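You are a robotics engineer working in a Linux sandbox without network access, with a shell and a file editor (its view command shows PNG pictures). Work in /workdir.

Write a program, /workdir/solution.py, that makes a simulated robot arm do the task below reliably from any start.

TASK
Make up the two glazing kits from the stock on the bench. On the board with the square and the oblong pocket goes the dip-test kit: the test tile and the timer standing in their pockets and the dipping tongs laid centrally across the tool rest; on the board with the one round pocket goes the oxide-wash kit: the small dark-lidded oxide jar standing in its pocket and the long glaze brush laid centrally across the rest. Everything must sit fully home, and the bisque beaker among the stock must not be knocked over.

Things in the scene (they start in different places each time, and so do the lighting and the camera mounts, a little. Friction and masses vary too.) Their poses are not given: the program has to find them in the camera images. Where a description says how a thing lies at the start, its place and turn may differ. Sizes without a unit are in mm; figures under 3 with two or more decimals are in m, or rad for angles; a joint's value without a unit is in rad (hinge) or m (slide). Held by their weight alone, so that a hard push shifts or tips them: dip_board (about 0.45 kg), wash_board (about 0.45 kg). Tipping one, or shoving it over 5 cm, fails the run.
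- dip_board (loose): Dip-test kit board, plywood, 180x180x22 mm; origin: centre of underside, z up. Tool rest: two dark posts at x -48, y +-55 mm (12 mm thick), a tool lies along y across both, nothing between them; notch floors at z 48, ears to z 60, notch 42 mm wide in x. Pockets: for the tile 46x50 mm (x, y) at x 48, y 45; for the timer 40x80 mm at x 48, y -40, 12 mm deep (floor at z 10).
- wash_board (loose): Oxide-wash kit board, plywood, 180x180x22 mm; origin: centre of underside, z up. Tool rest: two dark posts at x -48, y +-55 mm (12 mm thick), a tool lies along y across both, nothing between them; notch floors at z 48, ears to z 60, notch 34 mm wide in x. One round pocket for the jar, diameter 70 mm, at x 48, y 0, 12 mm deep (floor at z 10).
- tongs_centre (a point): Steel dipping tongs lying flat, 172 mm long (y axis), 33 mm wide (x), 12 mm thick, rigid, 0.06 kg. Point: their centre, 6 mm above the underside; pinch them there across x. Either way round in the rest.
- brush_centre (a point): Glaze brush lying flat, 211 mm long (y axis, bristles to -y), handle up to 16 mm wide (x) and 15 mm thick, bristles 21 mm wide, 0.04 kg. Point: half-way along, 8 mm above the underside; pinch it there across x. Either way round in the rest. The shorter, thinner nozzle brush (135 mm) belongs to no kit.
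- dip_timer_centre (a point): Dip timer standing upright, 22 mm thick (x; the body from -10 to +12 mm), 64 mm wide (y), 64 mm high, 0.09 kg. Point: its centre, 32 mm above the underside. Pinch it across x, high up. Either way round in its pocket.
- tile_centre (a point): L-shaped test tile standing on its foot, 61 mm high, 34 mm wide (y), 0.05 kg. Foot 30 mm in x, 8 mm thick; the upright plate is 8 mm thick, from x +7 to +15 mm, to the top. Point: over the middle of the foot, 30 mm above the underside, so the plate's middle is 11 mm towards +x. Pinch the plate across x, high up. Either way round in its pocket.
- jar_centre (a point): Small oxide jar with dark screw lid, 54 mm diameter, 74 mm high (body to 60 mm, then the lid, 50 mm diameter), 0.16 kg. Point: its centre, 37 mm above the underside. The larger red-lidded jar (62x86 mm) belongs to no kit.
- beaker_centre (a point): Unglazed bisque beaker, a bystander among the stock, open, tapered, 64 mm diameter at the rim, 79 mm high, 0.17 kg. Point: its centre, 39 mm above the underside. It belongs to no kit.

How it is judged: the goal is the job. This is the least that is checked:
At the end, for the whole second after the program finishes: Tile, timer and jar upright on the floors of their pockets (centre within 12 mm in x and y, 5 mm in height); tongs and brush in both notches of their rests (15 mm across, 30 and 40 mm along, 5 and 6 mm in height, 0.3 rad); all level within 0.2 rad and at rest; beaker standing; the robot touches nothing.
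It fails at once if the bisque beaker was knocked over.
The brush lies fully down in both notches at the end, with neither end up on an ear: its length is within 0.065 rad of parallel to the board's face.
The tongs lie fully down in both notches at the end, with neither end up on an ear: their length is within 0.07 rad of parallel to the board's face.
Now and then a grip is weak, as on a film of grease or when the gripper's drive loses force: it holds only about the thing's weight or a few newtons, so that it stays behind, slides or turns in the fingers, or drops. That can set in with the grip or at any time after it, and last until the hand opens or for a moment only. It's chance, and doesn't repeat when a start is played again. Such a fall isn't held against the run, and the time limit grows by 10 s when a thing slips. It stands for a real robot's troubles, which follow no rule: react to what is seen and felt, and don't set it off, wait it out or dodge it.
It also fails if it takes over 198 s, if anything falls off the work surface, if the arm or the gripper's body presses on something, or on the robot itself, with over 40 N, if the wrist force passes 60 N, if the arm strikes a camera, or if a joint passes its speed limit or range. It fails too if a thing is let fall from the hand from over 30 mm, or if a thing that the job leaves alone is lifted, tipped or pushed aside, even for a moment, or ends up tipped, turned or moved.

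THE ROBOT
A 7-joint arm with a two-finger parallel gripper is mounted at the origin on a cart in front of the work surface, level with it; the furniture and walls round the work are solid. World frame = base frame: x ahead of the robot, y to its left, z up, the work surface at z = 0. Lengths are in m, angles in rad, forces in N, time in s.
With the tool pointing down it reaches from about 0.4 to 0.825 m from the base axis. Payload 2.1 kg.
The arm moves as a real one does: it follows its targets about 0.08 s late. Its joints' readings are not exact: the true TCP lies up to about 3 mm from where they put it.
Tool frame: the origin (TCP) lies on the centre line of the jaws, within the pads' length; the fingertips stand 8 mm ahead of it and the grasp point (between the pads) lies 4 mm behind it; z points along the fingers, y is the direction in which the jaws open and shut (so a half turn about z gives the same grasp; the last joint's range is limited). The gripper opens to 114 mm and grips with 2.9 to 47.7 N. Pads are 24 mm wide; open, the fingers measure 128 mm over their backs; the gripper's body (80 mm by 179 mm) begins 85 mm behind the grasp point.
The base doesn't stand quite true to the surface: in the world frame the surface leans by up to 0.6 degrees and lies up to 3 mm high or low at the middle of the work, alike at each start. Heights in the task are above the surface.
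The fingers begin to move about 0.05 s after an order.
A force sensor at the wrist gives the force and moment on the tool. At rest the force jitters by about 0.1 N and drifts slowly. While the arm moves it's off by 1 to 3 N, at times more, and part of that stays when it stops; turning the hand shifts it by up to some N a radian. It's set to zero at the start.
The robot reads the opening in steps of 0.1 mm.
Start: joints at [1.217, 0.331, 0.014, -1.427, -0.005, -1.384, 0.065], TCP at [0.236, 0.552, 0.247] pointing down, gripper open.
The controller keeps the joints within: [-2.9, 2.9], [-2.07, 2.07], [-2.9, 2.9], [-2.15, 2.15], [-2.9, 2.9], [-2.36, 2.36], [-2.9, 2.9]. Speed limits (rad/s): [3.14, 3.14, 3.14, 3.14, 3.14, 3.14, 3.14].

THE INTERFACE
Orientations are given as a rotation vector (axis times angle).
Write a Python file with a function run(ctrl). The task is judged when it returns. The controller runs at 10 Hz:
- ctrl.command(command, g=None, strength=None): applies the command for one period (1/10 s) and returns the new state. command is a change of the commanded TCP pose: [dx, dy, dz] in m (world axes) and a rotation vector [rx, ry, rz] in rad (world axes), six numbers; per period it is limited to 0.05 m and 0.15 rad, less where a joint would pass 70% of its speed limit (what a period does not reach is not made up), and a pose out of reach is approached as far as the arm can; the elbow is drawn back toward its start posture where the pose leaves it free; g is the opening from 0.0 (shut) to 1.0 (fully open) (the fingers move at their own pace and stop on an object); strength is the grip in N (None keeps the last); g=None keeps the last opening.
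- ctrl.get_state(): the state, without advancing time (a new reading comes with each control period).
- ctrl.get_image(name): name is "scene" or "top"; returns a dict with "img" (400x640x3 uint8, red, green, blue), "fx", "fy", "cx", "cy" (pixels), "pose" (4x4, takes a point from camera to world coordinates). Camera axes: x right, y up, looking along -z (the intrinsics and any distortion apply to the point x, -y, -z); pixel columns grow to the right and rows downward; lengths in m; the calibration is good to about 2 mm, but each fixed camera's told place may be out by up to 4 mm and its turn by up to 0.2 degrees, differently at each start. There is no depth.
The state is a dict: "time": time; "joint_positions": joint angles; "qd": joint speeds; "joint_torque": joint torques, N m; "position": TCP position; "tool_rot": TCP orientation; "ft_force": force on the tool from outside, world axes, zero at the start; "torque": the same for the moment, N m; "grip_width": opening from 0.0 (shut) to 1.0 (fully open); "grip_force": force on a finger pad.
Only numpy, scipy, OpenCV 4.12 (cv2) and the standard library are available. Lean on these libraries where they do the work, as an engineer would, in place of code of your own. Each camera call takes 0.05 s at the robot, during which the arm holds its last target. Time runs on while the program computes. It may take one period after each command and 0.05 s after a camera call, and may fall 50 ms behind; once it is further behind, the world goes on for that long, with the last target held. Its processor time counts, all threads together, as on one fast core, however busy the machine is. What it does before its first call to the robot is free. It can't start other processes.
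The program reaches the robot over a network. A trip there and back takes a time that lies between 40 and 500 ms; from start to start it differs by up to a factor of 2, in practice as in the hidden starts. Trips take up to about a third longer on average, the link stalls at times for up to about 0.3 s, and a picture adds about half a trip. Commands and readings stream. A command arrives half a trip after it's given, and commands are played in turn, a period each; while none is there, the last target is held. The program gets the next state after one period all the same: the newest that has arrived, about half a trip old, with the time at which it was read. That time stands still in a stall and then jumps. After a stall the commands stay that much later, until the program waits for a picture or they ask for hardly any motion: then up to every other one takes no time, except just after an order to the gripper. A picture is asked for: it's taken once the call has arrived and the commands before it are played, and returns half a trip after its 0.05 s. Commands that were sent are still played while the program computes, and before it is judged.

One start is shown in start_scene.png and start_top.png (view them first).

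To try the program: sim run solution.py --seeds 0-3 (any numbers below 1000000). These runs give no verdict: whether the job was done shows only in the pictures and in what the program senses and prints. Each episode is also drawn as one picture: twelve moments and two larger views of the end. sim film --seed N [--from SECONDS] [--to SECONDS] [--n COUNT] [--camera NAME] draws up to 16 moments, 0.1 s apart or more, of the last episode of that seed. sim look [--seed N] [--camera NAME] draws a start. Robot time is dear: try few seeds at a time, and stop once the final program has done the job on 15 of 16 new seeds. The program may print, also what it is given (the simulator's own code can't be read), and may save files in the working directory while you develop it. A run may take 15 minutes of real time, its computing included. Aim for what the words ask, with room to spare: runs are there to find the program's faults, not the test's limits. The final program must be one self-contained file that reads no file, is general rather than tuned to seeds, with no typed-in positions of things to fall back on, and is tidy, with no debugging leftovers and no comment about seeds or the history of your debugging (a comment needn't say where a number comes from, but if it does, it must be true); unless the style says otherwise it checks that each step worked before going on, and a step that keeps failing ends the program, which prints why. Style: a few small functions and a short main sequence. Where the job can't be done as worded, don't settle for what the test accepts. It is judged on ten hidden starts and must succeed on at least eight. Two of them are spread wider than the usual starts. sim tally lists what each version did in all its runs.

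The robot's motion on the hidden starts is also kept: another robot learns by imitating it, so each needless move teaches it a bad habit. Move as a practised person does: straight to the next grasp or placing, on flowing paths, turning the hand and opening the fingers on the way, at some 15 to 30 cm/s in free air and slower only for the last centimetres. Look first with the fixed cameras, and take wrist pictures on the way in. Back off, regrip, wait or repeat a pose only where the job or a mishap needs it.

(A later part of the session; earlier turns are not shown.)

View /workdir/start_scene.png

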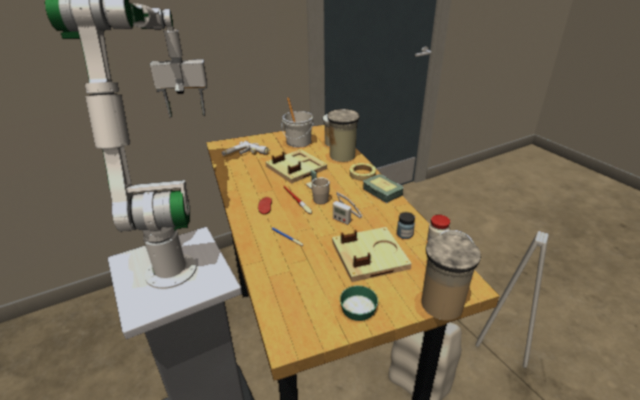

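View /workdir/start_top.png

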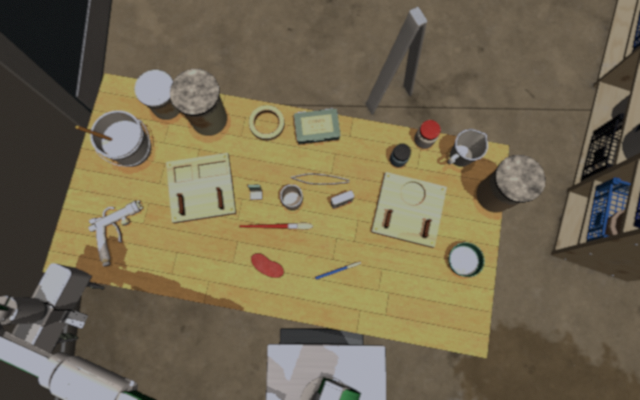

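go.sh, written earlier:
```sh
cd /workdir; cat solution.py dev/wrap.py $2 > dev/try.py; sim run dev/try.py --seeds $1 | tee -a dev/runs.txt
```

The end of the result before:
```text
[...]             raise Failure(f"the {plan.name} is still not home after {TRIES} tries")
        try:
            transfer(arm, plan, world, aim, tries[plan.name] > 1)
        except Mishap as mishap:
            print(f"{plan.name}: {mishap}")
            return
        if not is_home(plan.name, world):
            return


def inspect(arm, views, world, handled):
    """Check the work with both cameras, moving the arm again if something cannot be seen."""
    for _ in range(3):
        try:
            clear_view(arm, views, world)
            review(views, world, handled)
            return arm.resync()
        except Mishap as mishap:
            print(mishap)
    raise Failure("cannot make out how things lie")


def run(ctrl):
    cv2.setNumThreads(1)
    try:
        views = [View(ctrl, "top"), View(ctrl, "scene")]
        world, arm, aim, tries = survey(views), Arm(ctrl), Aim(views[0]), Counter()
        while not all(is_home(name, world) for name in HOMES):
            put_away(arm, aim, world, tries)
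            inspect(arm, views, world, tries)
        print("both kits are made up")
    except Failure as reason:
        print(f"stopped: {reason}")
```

```bash
cd /workdir; export OMP_NUM_THREADS=1 OPENBLAS_NUM_THREADS=1; PYTHONPATH=dev python - <<'E'
from ed import edit
edit('possible = reachable(hands, 0.1) & (','possible = reachable(hands, 0.1) & reachable(hands + (0, 0, 0.12, 0, 0)) & (',
('def resting(','class World'),'''def resting(name, pose):
    """The pose raised or lowered until the thing's lowest point is on the bench."""
    lowest = apply(pose, SHAPES[name].points)[:, 2].min()
    return frame((bench_z(pose[:3, 3]) - lowest) * UP) @ pose


''','SLIP), walls(','SLIP),\n             walls(',
'each a list of (corners, colour) faces."""','each a list of (corners, colour) faces, perhaps round about one of its axes."""',
'    views[0].pose, views[1].pose = mounts(least_squares(errors, np.zeros(12 + places.size), loss="soft_l1", ftol=1e-3).x)\n',
'    solved = least_squares(errors, np.zeros(12 + places.size), loss="soft_l1", ftol=1e-3)\n    views[0].pose, views[1].pose = mounts(solved.x)\n',
'            return arm.resync()\n','            arm.resync()\n            return\n','TRIES = 5','TRIES = 6')
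E
python dev/t5.py | tail -1; python dev/mock.py
```

```text
[(('jar', 0, '2'), 39), (('tile', 0, '2'), 14), (('tile', 1, '2'), 8), (('tile', 2, '2'), 13), (('tile', 3, '2'), 3), (('tile', 3, 'cost'), 2), (('timer', 0, '2'), 13), (('timer', 1, '2'), 6), (('timer', 2, '2'), 13), (('timer', 3, '2'), 8)]
[[ 2.690e+01  5.400e-01  1.200e-01  5.000e-02  0.000e+00 -7.000e-01]
 [ 2.788e+01  5.400e-01  1.200e-01  5.000e-02  0.000e+00 -6.000e-01]
 [ 2.950e+01  5.400e-01  1.500e-01  7.000e-02  0.000e+00  8.000e-01]
 [ 3.152e+01  7.300e-01  1.600e-01  8.000e-02  3.000e-02  1.000e+00]
 [ 3.500e+01  7.300e-01  1.600e-01  1.000e-01  3.300e-01  1.100e+00]]
```

```bash
cd /workdir; sh dev/go.sh 36,106; sh dev/go.sh 17,18 dev/drop.py | grep -v home=True
```

```text
seed 36: ran (40.88 s, 2.76 s of it while the program computed)
  peaks (forces smoothed over 0.04 s; joint_speed as a share of its limit): {'wrist_N': 2.37, 'joint_speed': 0.37}
  printed:
    log 445907
    [0.0] jar cost 0.6 w54 pick [ 0.61   0.21   0.04  -0.524  0.   ] place [ 0.542 -0.204  0.049 -0.338  0.   ] aim [0. 0.]
    [9.4] tongs cost 0.4 w33 pick [0.483 0.008 0.014 0.029 0.   ] place [ 0.553  0.386  0.066 -0.046  0.   ] aim [0. 0.]
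    [15.7] brush cost 0.5 w15 pick [ 0.668  0.077  0.016 -0.179  0.   ] place [ 0.448 -0.222  0.063  0.185  0.   ] aim [ 2.5 -0.9]
    [21.8] timer cost 1.1 w64 pick [ 0.665 -0.236  0.047 -1.262  0.   ] place [ 0.646  0.341  0.059 -1.617  0.   ] aim [ 2.5 -0.9]
    [29.1] tile cost 1.2 w34 pick [ 0.576 -0.031  0.047 -1.889  0.   ] place [ 0.662  0.426  0.058 -1.617  0.   ] aim [ 2.5 -0.9]
       [38.2] jar home=True off [-0.8  4.6  1.5] rot [ 0.   -0.01 -0.  ] fit 0.05
       [38.2] tongs home=True off [ 0.8 -0.5 -0.7] rot [ 0.03  0.02 -3.13] fit 0.19
       [38.2] brush home=True off [-0.5  0.1  1. ] rot [-0.02  0.   -0.  ] fit 0.05
       [38.2] timer home=True off [ 0.6 -2.4 -2.6] rot [ 0.05 -0.01  3.1 ] fit 0.15
       [38.2] tile home=True off [-1.1 -0.2 -0.3] rot [ 0.    0.02 -0.05] fit 0.15
    both kits are made up
seed 106: ran (37.41 s, 2.44 s of it while the program computed)
  peaks (forces smoothed over 0.04 s; joint_speed as a share of its limit): {'wrist_N': 3.1, 'joint_speed': 0.48}
  printed:
    log 598842
    [0.0] timer cost 0.6 w22 pick [0.532 0.195 0.048 0.01  0.   ] place [ 0.568 -0.283  0.057 -0.017  0.   ] aim [0. 0.]
    [9.3] jar cost 0.4 w54 pick [0.534 0.025 0.04  0.    0.   ] place [ 0.59   0.363  0.051 -0.153  0.   ] aim [0. 0.]
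    [15.2] brush cost 0.4 w15 pick [0.454 0.132 0.016 0.111 0.   ] place [ 0.495  0.378  0.064 -0.153  0.   ] aim [ 2.3 -0. ]
    [21.2] tongs cost 0.6 w33 pick [ 0.626 -0.003  0.015  0.295  0.   ] place [ 0.474 -0.241  0.064 -0.017  0.   ] aim [1.8 0.3]
    [27.3] tile cost 0.5 w8 pick [ 0.515 -0.093  0.047 -0.804  0.   ] place [ 0.582 -0.198  0.056 -0.017  0.   ] aim [1.8 0.3]
       [34.8] timer home=True off [-1.1  0.9 -1.1] rot [ 0.1   0.01 -3.12] fit 0.12
       [34.8] jar home=True off [ 0.5 -1.6  4.8] rot [ 0.08 -0.02 -0.  ] fit 0.08
       [34.8] brush home=True off [ 0.2 -0.2  0.2] rot [-0.01  0.    0.  ] fit 0.09
       [34.8] tongs home=True off [0.4 1.2 0.9] rot [-0.01  0.07  0.01] fit 0.38
       [34.8] tile home=True off [ 1.1  2.  -1.2] rot [ 0.02 -0.03 -0.01] fit 0.14
    both kits are made up
seed 36 drawn, picture: /workdir/pics/film_35_36.png
seed 106 drawn, picture: /workdir/pics/film_35_106.png
2 run
seed 17: ran (95.07 s, 9.06 s of it while the program computed)
  peaks (forces smoothed over 0.04 s; joint_speed as a share of its limit): {'wrist_N': 19.6, 'joint_speed': 0.71}
  printed:
    log 036013
    [0.0] timer cost 0.6 w22 pick [0.63  0.227 0.049 0.012 0.   ] place [ 0.567  0.344  0.059 -0.064  0.   ] aim [0. 0.]
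      INJECT drop timer 10
    timer: it slipped out of the fingers
       [9.5] timer home=False off [-37.3  14.6  -9. ] rot [ 0.06 -1.57  0.06] fit 0.13
    [11.6] timer cost 2.2 w64 pick [ 0.517  0.36   0.043 -1.558  0.785] place [ 0.506  0.24   0.048 -1.571 -0.785] aim [0. 0.]
    timer: it touched down early
       [22.3] timer home=False off [ -74.3 -113.4  -10.3] rot [-0.    0.    0.02] fit 0.07
    [24.3] timer cost 0.4 w22 pick [ 0.485  0.235  0.048 -0.047 -0.   ] place [ 0.567  0.344  0.059 -0.064  0.   ] aim [0. 0.]
    [29.7] jar cost 0.4 w54 pick [ 0.44  -0.031  0.04  -0.     0.   ] place [ 0.456 -0.211  0.049  0.051  0.   ] aim [0. 0.]
    [35.4] brush cost 0.7 w15 pick [ 0.558  0.041  0.016 -0.221  0.   ] place [ 0.361 -0.216  0.063  0.051  0.   ] aim [ 2.3 -0.1]
    [41.9] tongs cost 0.5 w33 pick [ 0.511  0.097  0.015 -0.131  0.   ] place [ 0.473  0.39   0.066 -0.064  0.   ] aim [2.8 0. ]
    [48.0] tile cost 1.4 w8 pick [ 0.609 -0.093  0.047  0.39   0.   ] place [ 0.582  0.428  0.058 -0.064  0.   ] aim [2.9 0.1]
      INJECT drop tile 24
    tile: it slipped out of the fingers
       [57.5] tile home=False off [112.2 -31.9 -24.8] rot [ 1.71  0.79 -1.71] fit 0.07
    [59.8] tile cost 23.9 w34 pick [ 0.672  0.38   0.018 -0.769  0.262] place [ 0.651  0.231  0.018 -0.769  0.262] aim [2.9 0.1]
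       [68.7] tile home=False off [ 100.3 -180.6  -25.1] rot [ 1.72  0.78 -1.72] fit 0.07
    [71.2] tile cost 2.3 w34 pick [ 0.65   0.233  0.018 -0.787  0.262] place [ 0.539  0.078  0.047 -0.524 -1.309] aim [2.9 0.1]
       [81.7] tile home=False off [  -8.4 -348.3  -10.7] rot [ 0.    0.   -2.01] fit 0.06
    [84.0] tile cost 1.0 w8 pick [ 0.535  0.072  0.047 -2.077 -0.   ] place [ 0.56   0.429  0.058 -3.206 -0.   ] aim [2.9 0.1]
    both kits are made up
seed 18: ran (74.55 s, 6.62 s of it while the program computed)
  peaks (forces smoothed over 0.04 s; joint_speed as a share of its limit): {'wrist_N': 13.95, 'joint_speed': 0.41}
  printed:
    log 951679
    [0.0] jar cost 0.6 w54 pick [ 0.441  0.103  0.04  -0.524  0.   ] place [ 0.553  0.381  0.051 -0.482  0.   ] aim [0. 0.]
      INJECT drop jar 17
    jar: it slipped out of the fingers
       [10.7] jar home=False off [36.2 70.   1. ] rot [-0.64  1.47  0.64] fit 0.12
    [12.4] jar cost 0.6 w74 pick [0.587 0.452 0.063 0.867 0.   ] place [0.549 0.372 0.052 1.089 0.   ] aim [0. 0.]
    jar: it touched down early
       [19.5] jar home=False off [-1.9 -9.8 -6. ] rot [-0.99  1.63  0.8 ] fit 0.12
    [20.9] jar cost 2.3 w54 pick [ 0.552  0.37   0.046 -0.346 -0.805] place [ 0.66   0.24   0.041 -0.262  1.047] aim [0. 0.]
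       [32.3] jar home=False off [  97.6 -145.1  -10.1] rot [-0.   -0.    1.53] fit 0.07
    [33.7] jar cost 0.4 w54 pick [ 0.657  0.24   0.041 -0.262  0.   ] place [ 0.553  0.381  0.051 -0.22   0.   ] aim [0. 0.]
    [39.2] brush cost 0.5 w15 pick [0.517 0.084 0.016 0.313 0.   ] place [0.458 0.377 0.064 0.042 0.   ] aim [0. 0.]
      INJECT drop brush 10
    brush: it slipped out of the fingers
       [45.6] brush home=False off [  33.4 -227.   -47.2] rot [-0.   -0.    0.15] fit 0.06
    [47.1] brush cost 0.3 w15 pick [ 0.5    0.152  0.016  0.191 -0.   ] place [0.458 0.377 0.064 0.042 0.   ] aim [-0.5  0.1]
    [52.5] timer cost 0.5 w22 pick [ 0.488 -0.028  0.048  0.064  0.   ] place [ 0.526 -0.252  0.057 -0.211  0.   ] aim [-0.5  0.1]
    [58.4] tile cost 0.5 w8 pick [ 0.579 -0.06   0.047  0.317  0.   ] place [ 0.555 -0.172  0.056 -0.211  0.   ] aim [-0.6  0. ]
    [62.9] tongs cost 0.7 w33 pick [0.588 0.164 0.015 0.329 0.   ] place [ 0.441 -0.193  0.064 -0.211  0.   ] aim [-0.7  0.1]
    both kits are made up
seed 17 drawn, picture: /workdir/pics/film_37_17.png
seed 18 drawn, picture: /workdir/pics/film_37_18.png
2 run
```

```bash
cd /workdir; export OMP_NUM_THREADS=1 OPENBLAS_NUM_THREADS=1; PYTHONPATH=dev python - <<'E'
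from ed import edit
edit('''        for slack, risk in''','''        effort[np.abs((targets @ hold)[:, 2, 1]) > ASKEW] = np.inf
        for slack, risk in''','askew < 0.65','askew < ASKEW','LET_GO = 14','ASKEW = 0.65  # sine of the greatest tilt that shutting the jaws is trusted to right\nLET_GO = 14',
'(0.011, 0.011, 0.007)','(0.011, 0.011, 0.009)')
E
python dev/t5.py | tail -1; python dev/mock.py | tail -1; md5sum solution.py; sim run solution.py --seeds 1000-1007 | tee dev/final.txt
cat > dev/ends.py <<'E'
import cv2,re,sys,numpy as np
fs=re.findall(r'picture: (\S+)',open(sys.argv[1]).read());r=[]
for f in fs:
    im=cv2.imread(f);r.append(np.hstack([cv2.resize(im[810:1010,110:500],(780,400),interpolation=2),cv2.resize(im[825:975,790:1010],(587,400),interpolation=2)]))
for k,n in enumerate(('v.png','v2.png')):cv2.imwrite(n,np.vstack(r[4*k:4*k+4]))
E
python dev/ends.py dev/final.txt
```

View /workdir/v.png

View /workdir/v2.png

```text
[(('jar', 0, '2'), 39), (('tile', 0, '2'), 14), (('tile', 1, '2'), 8), (('tile', 2, '2'), 13), (('tile', 3, '2'), 3), (('tile', 3, 'cost'), 2), (('timer', 0, '2'), 13), (('timer', 1, '2'), 6), (('timer', 2, '2'), 13), (('timer', 3, '2'), 8)]
 [ 3.500e+01  7.300e-01  1.600e-01  1.000e-01  3.300e-01  1.100e+00]]
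b05f9dca32bf82a4ac7792ce3aa708ac  solution.py
seed 1000: ran (45.54 s, 2.95 s of it while the program computed)
  peaks (forces smoothed over 0.04 s; joint_speed as a share of its limit): {'wrist_N': 3.14, 'joint_speed': 0.49}
  printed:
    jar: it slipped out of the fingers
    both kits are made up
seed 1001: ran (35.39 s, 1.78 s of it while the program computed)
  peaks (forces smoothed over 0.04 s; joint_speed as a share of its limit): {'wrist_N': 4.69, 'joint_speed': 0.35}
  printed:
    both kits are made up
seed 1002: ran (35.58 s, 2.45 s of it while the program computed)
  peaks (forces smoothed over 0.04 s; joint_speed as a share of its limit): {'wrist_N': 2.3, 'joint_speed': 0.43}
  printed:
    both kits are made up
seed 1003: ran (35.97 s, 2.24 s of it while the program computed)
  peaks (forces smoothed over 0.04 s; joint_speed as a share of its limit): {'wrist_N': 3.91, 'joint_speed': 0.46}
  printed:
    both kits are made up
seed 1004: ran (37.51 s, 2.16 s of it while the program computed)
  peaks (forces smoothed over 0.04 s; joint_speed as a share of its limit): {'wrist_N': 3.55, 'joint_speed': 0.39}
  printed:
    both kits are made up
seed 1005: ran (37.39 s, 1.95 s of it while the program computed)
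  peaks (forces smoothed over 0.04 s; joint_speed as a share of its limit): {'wrist_N': 2.73, 'joint_speed': 0.27}
  printed:
    both kits are made up
seed 1006: ran (43.16 s, 3.05 s of it while the program computed)
  peaks (forces smoothed over 0.04 s; joint_speed as a share of its limit): {'wrist_N': 3.0, 'joint_speed': 0.37}
  printed:
    tongs: it slipped out of the fingers
    both kits are made up
seed 1007: ran (39.05 s, 2.31 s of it while the program computed)
  peaks (forces smoothed over 0.04 s; joint_speed as a share of its limit): {'wrist_N': 2.52, 'joint_speed': 0.28}
  printed:
    both kits are made up
seed 1000 drawn, picture: /workdir/pics/film_45_1000.png
seed 1001 drawn, picture: /workdir/pics/film_45_1001.png
seed 1002 drawn, picture: /workdir/pics/film_45_1002.png
seed 1003 drawn, picture: /workdir/pics/film_45_1003.png
seed 1004 drawn, picture: /workdir/pics/film_45_1004.png
seed 1005 drawn, picture: /workdir/pics/film_45_1005.png
seed 1006 drawn, picture: /workdir/pics/film_45_1006.png
seed 1007 drawn, picture: /workdir/pics/film_45_1007.png
8 run
```

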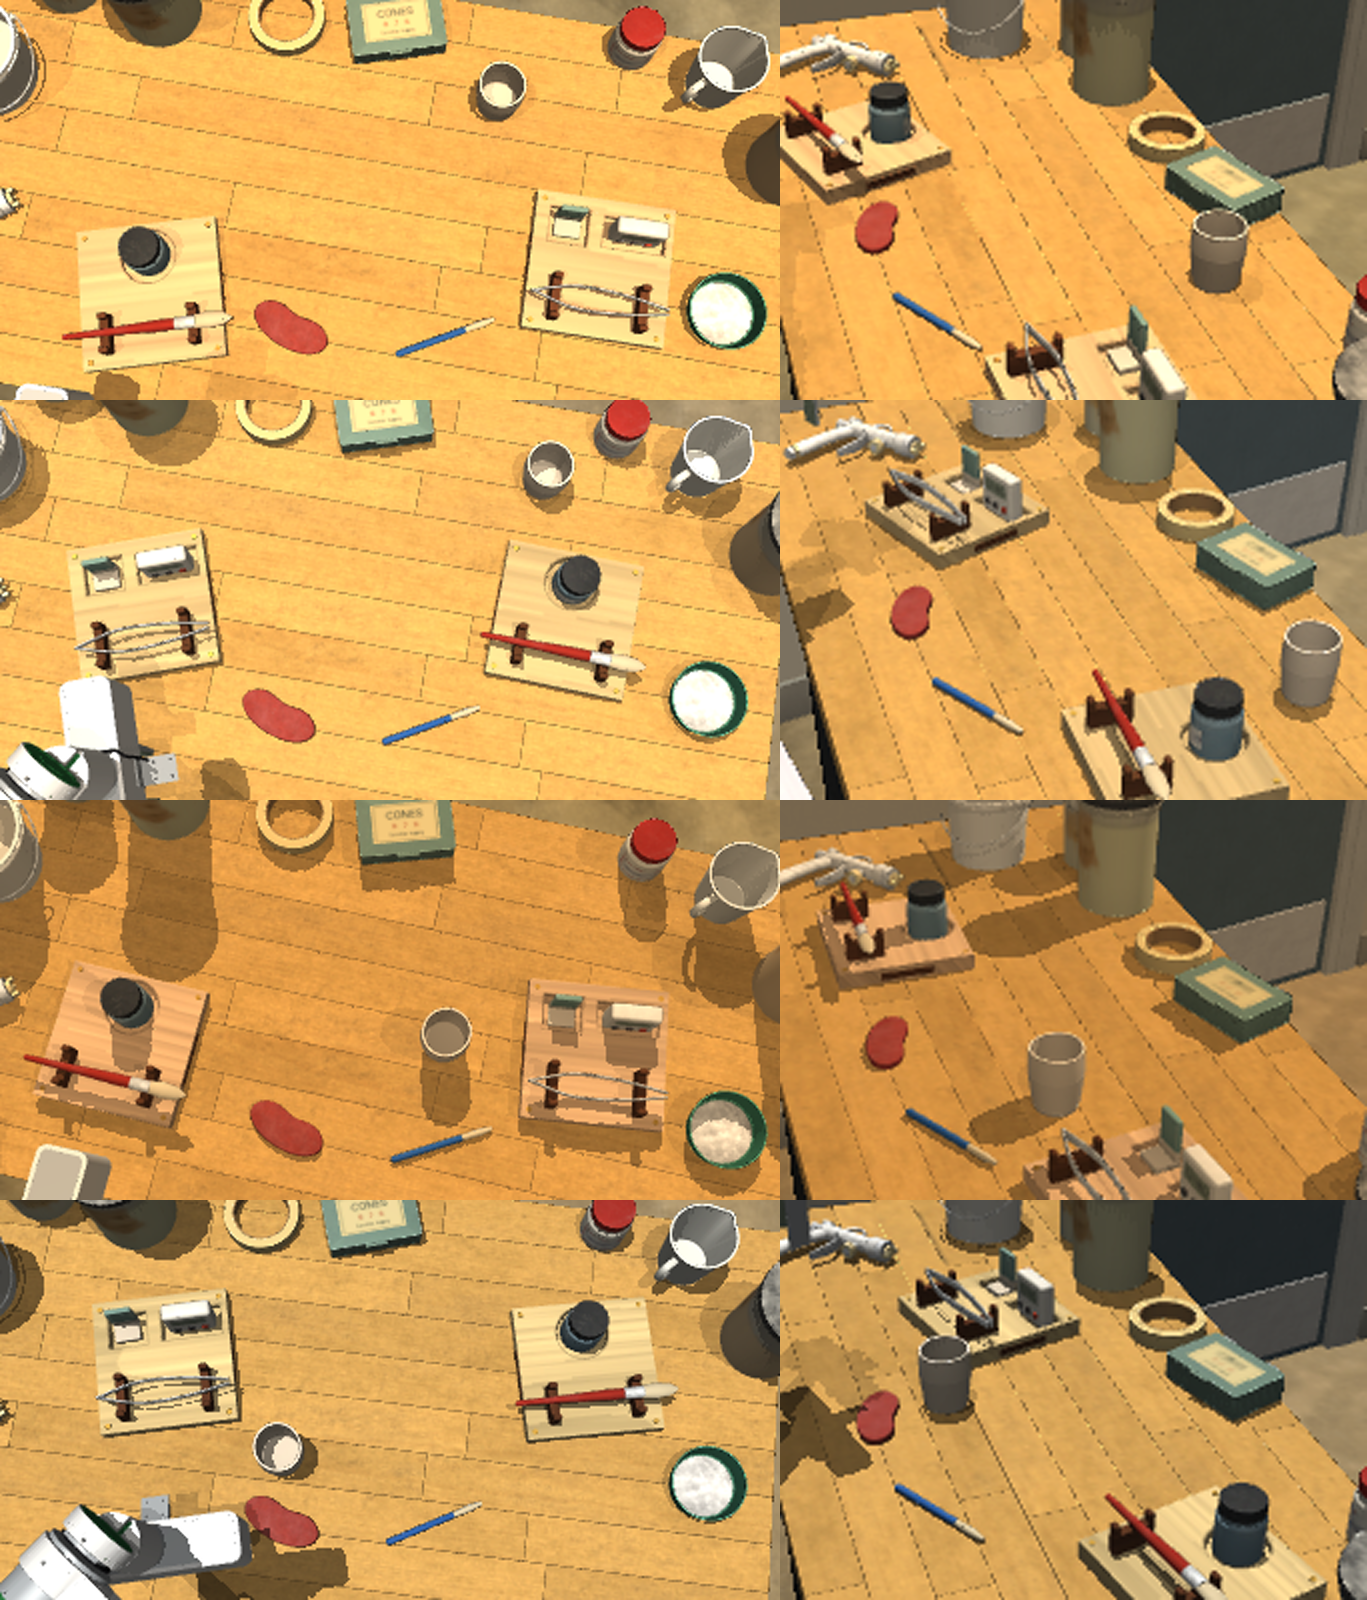

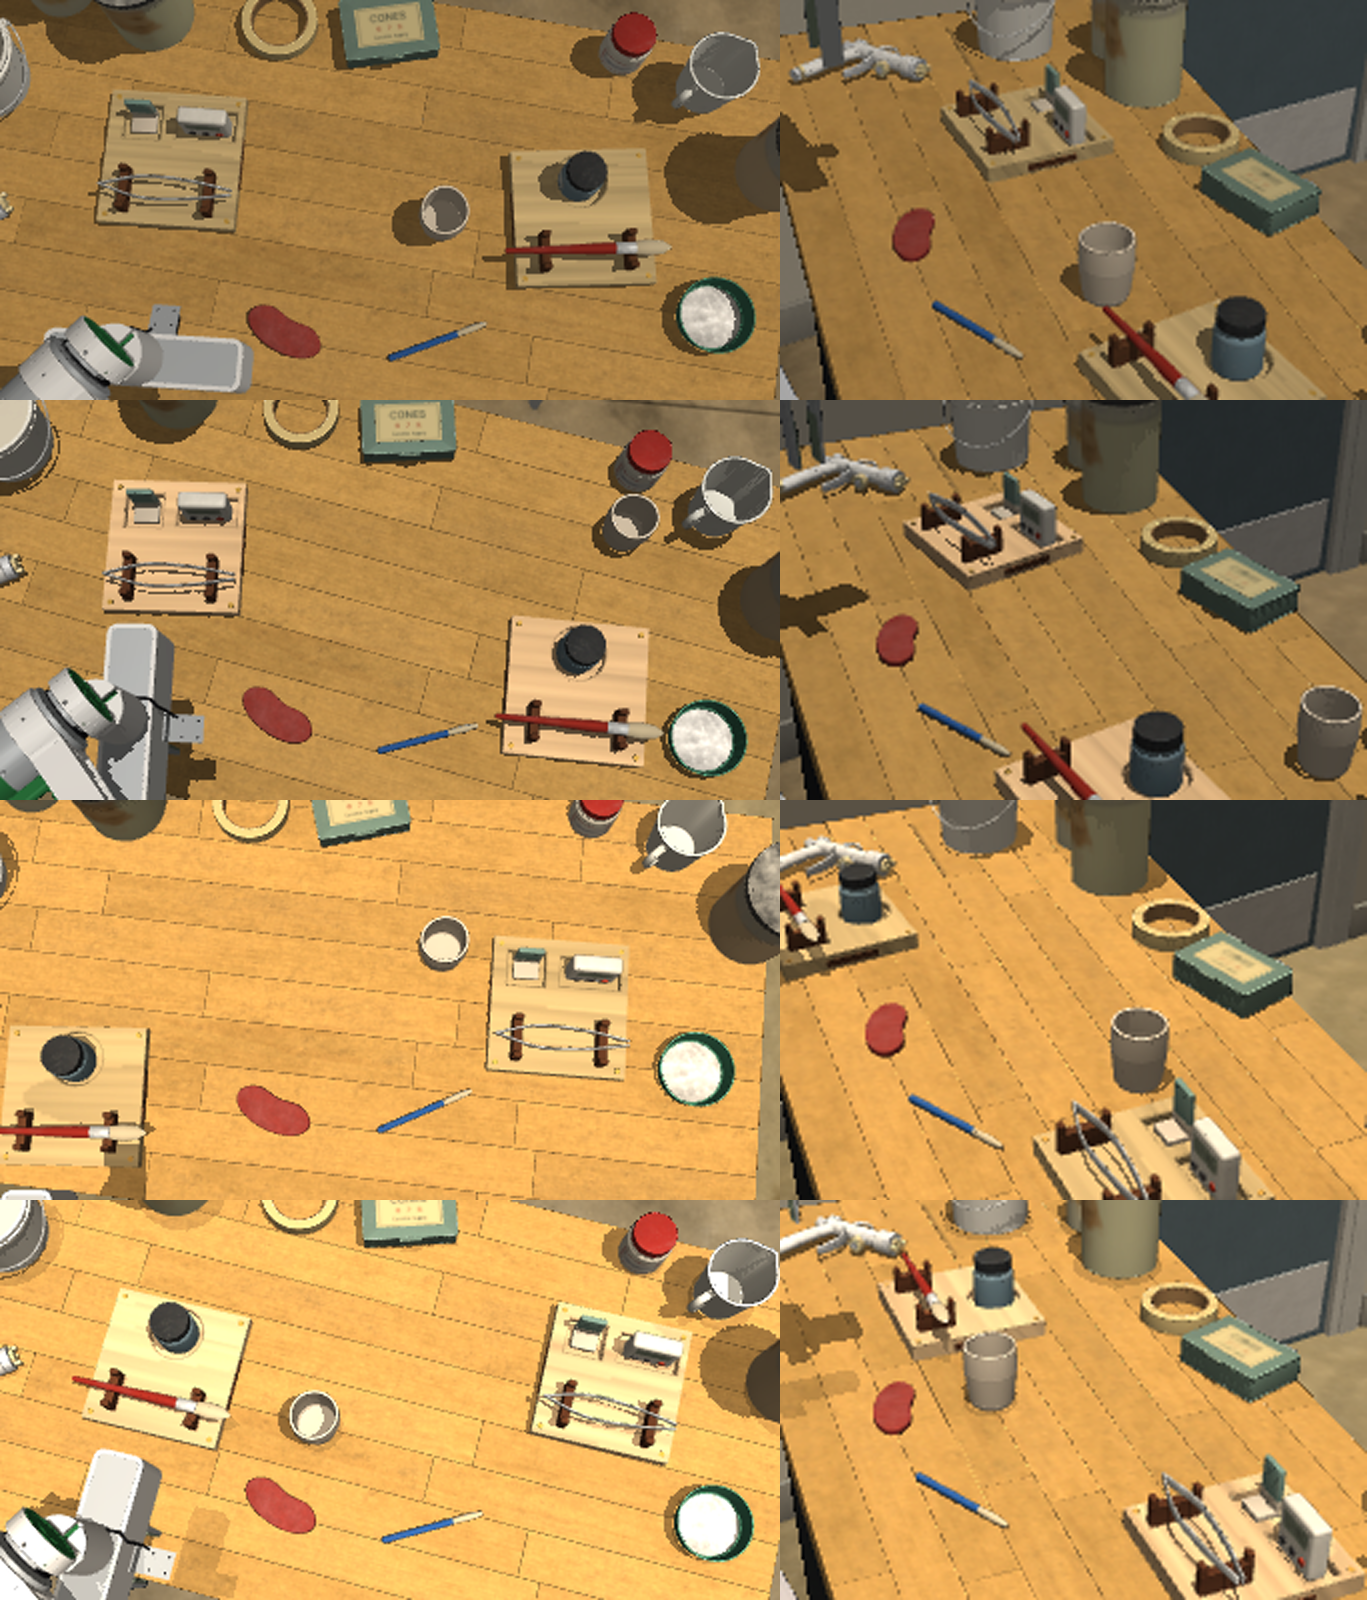

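```bash
cd /workdir; md5sum solution.py; sim run solution.py --seeds 1008-1015 | tee dev/final2.txt; python dev/ends.py dev/final2.txt
```

```text
b05f9dca32bf82a4ac7792ce3aa708ac  solution.py
seed 1008: ran (51.96 s, 4.53 s of it while the program computed)
  peaks (forces smoothed over 0.04 s; joint_speed as a share of its limit): {'wrist_N': 26.41, 'joint_speed': 0.47}
  printed:
    jar: the jaws shut to 21 mm instead of 54 mm
    jar: it touched down early
    both kits are made up
seed 1009: ran (36.63 s, 2.07 s of it while the program computed)
  peaks (forces smoothed over 0.04 s; joint_speed as a share of its limit): {'wrist_N': 3.54, 'joint_speed': 0.26}
  printed:
    both kits are made up
seed 1010: ran (38.74 s, 2.02 s of it while the program computed)
  peaks (forces smoothed over 0.04 s; joint_speed as a share of its limit): {'wrist_N': 3.03, 'joint_speed': 0.47}
  printed:
    both kits are made up
seed 1011: ran (38.14 s, 2.38 s of it while the program computed)
  peaks (forces smoothed over 0.04 s; joint_speed as a share of its limit): {'wrist_N': 28.42, 'joint_speed': 0.27}
  printed:
    jar: it touched down early
    both kits are made up
seed 1012: ran (2.45 s, 0.53 s of it while the program computed)
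  peaks (forces smoothed over 0.04 s; joint_speed as a share of its limit): {'wrist_N': 0.22, 'joint_speed': 0.0}
  printed:
    stopped: cannot see both boards
seed 1013: ran (39.63 s, 2.35 s of it while the program computed)
  peaks (forces smoothed over 0.04 s; joint_speed as a share of its limit): {'wrist_N': 2.71, 'joint_speed': 0.35}
  printed:
    both kits are made up
seed 1014: ran (37.48 s, 2.52 s of it while the program computed)
  peaks (forces smoothed over 0.04 s; joint_speed as a share of its limit): {'wrist_N': 2.35, 'joint_speed': 0.46}
  printed:
    both kits are made up
seed 1015: ran (36.8 s, 2.02 s of it while the program computed)
  peaks (forces smoothed over 0.04 s; joint_speed as a share of its limit): {'wrist_N': 3.15, 'joint_speed': 0.51}
  printed:
    both kits are made up
seed 1008 drawn, picture: /workdir/pics/film_53_1008.png
seed 1009 drawn, picture: /workdir/pics/film_53_1009.png
seed 1010 drawn, picture: /workdir/pics/film_53_1010.png
seed 1011 drawn, picture: /workdir/pics/film_53_1011.png
seed 1013 drawn, picture: /workdir/pics/film_53_1013.png
seed 1014 drawn, picture: /workdir/pics/film_53_1014.png
seed 1015 drawn, picture: /workdir/pics/film_53_1015.png
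8 run
```

View /workdir/v.png

View /workdir/v2.png

```bash
cd /workdir; sed -n 1,500p solution.py
```

```bash
cd /workdir; sed -n 500,1000p solution.py
```

```bash
cd /workdir; sim look --seed 1012 --camera top; sim look --seed 1012 --camera scene; ls dev; cat dev/go.sh dev/mock.py dev/t3.py dev/ends.py
```

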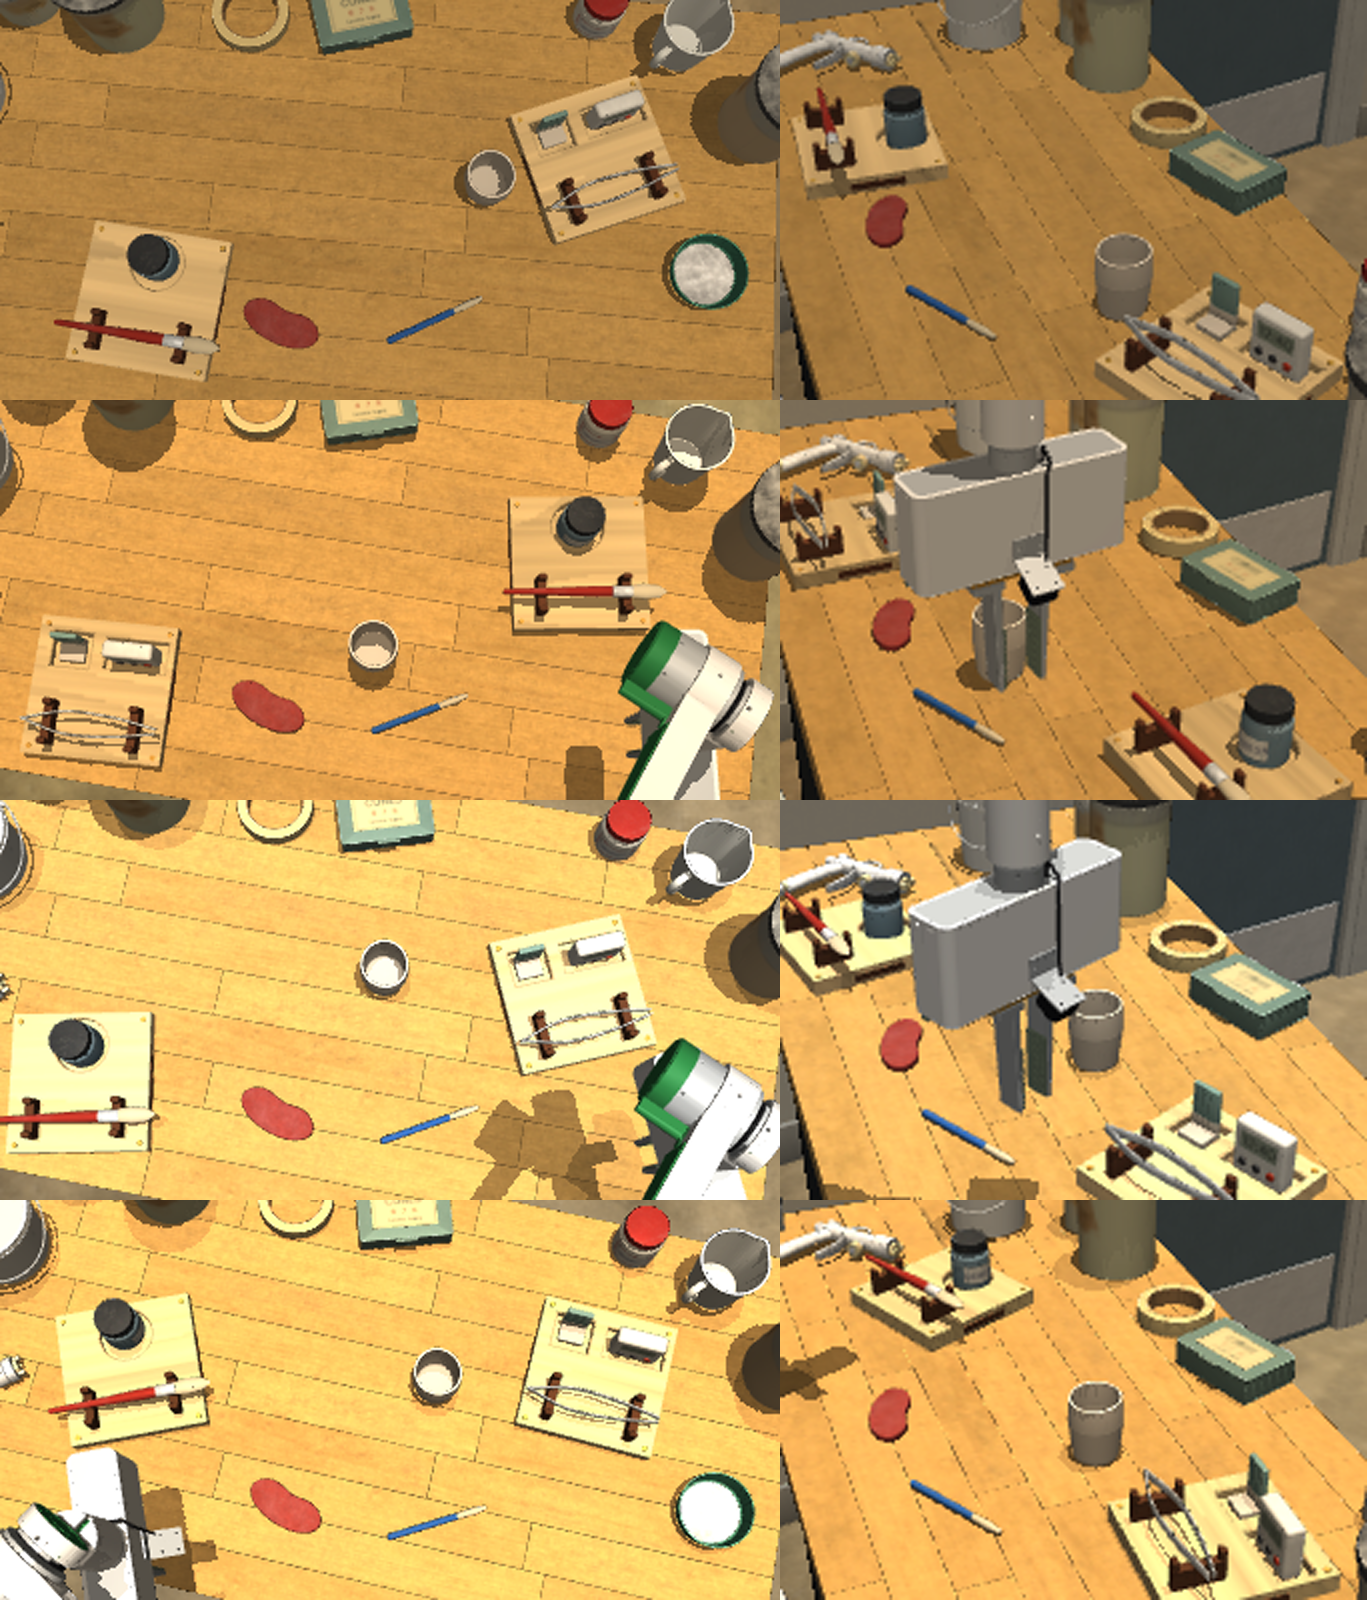

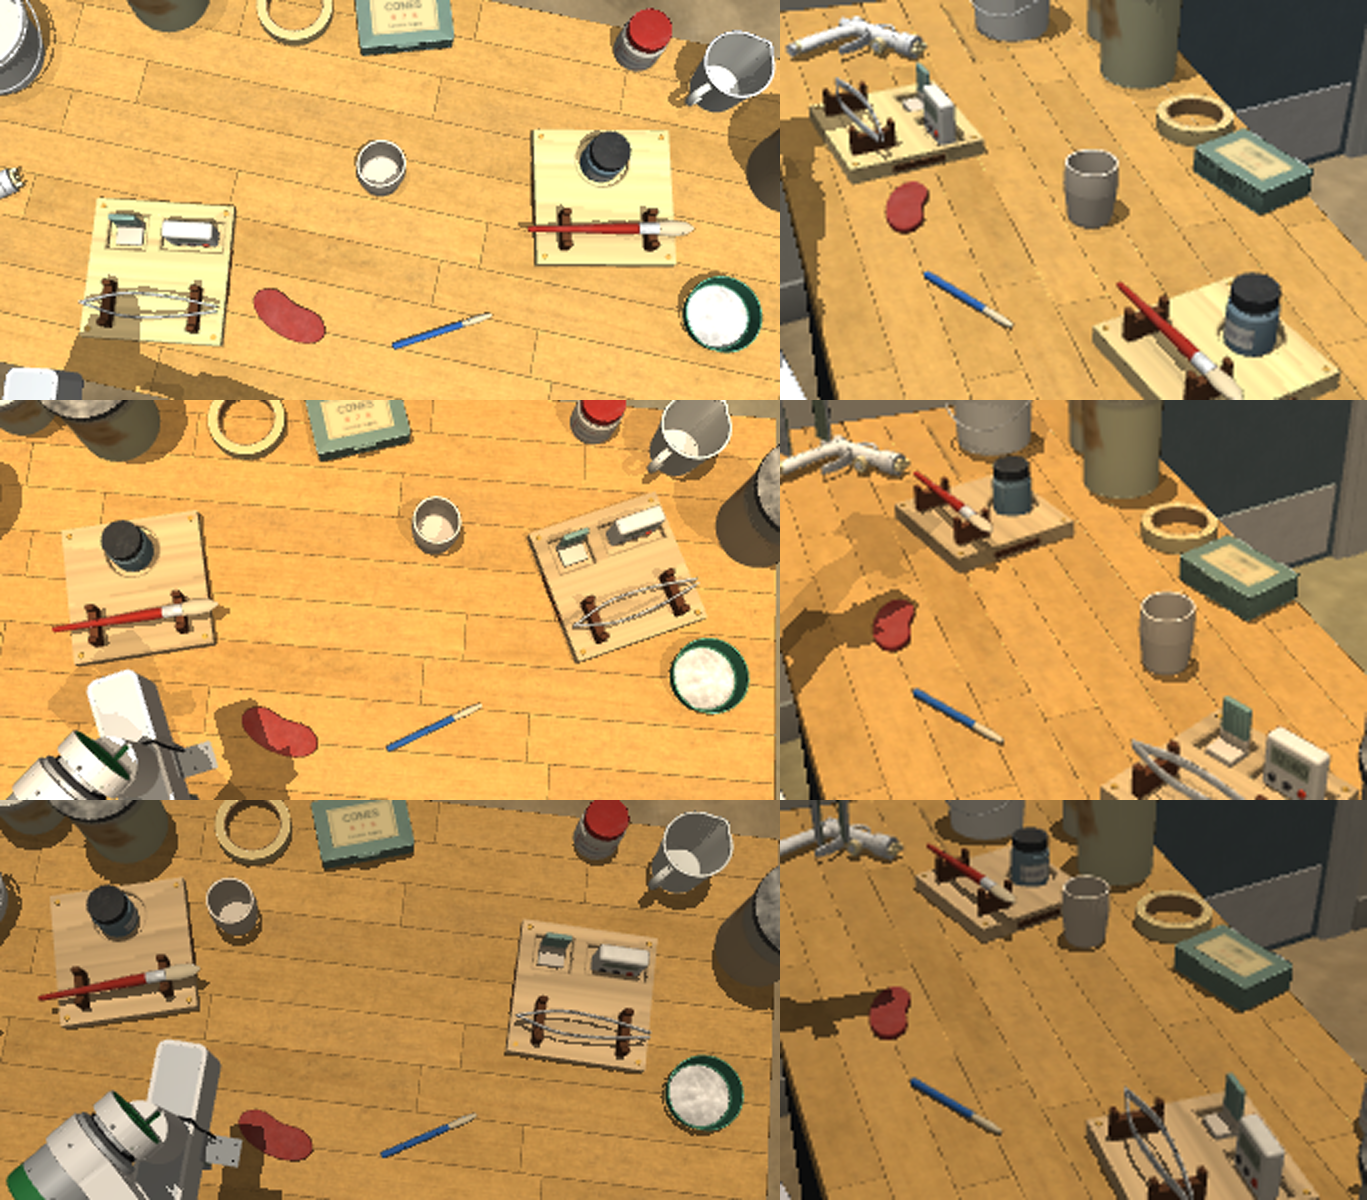

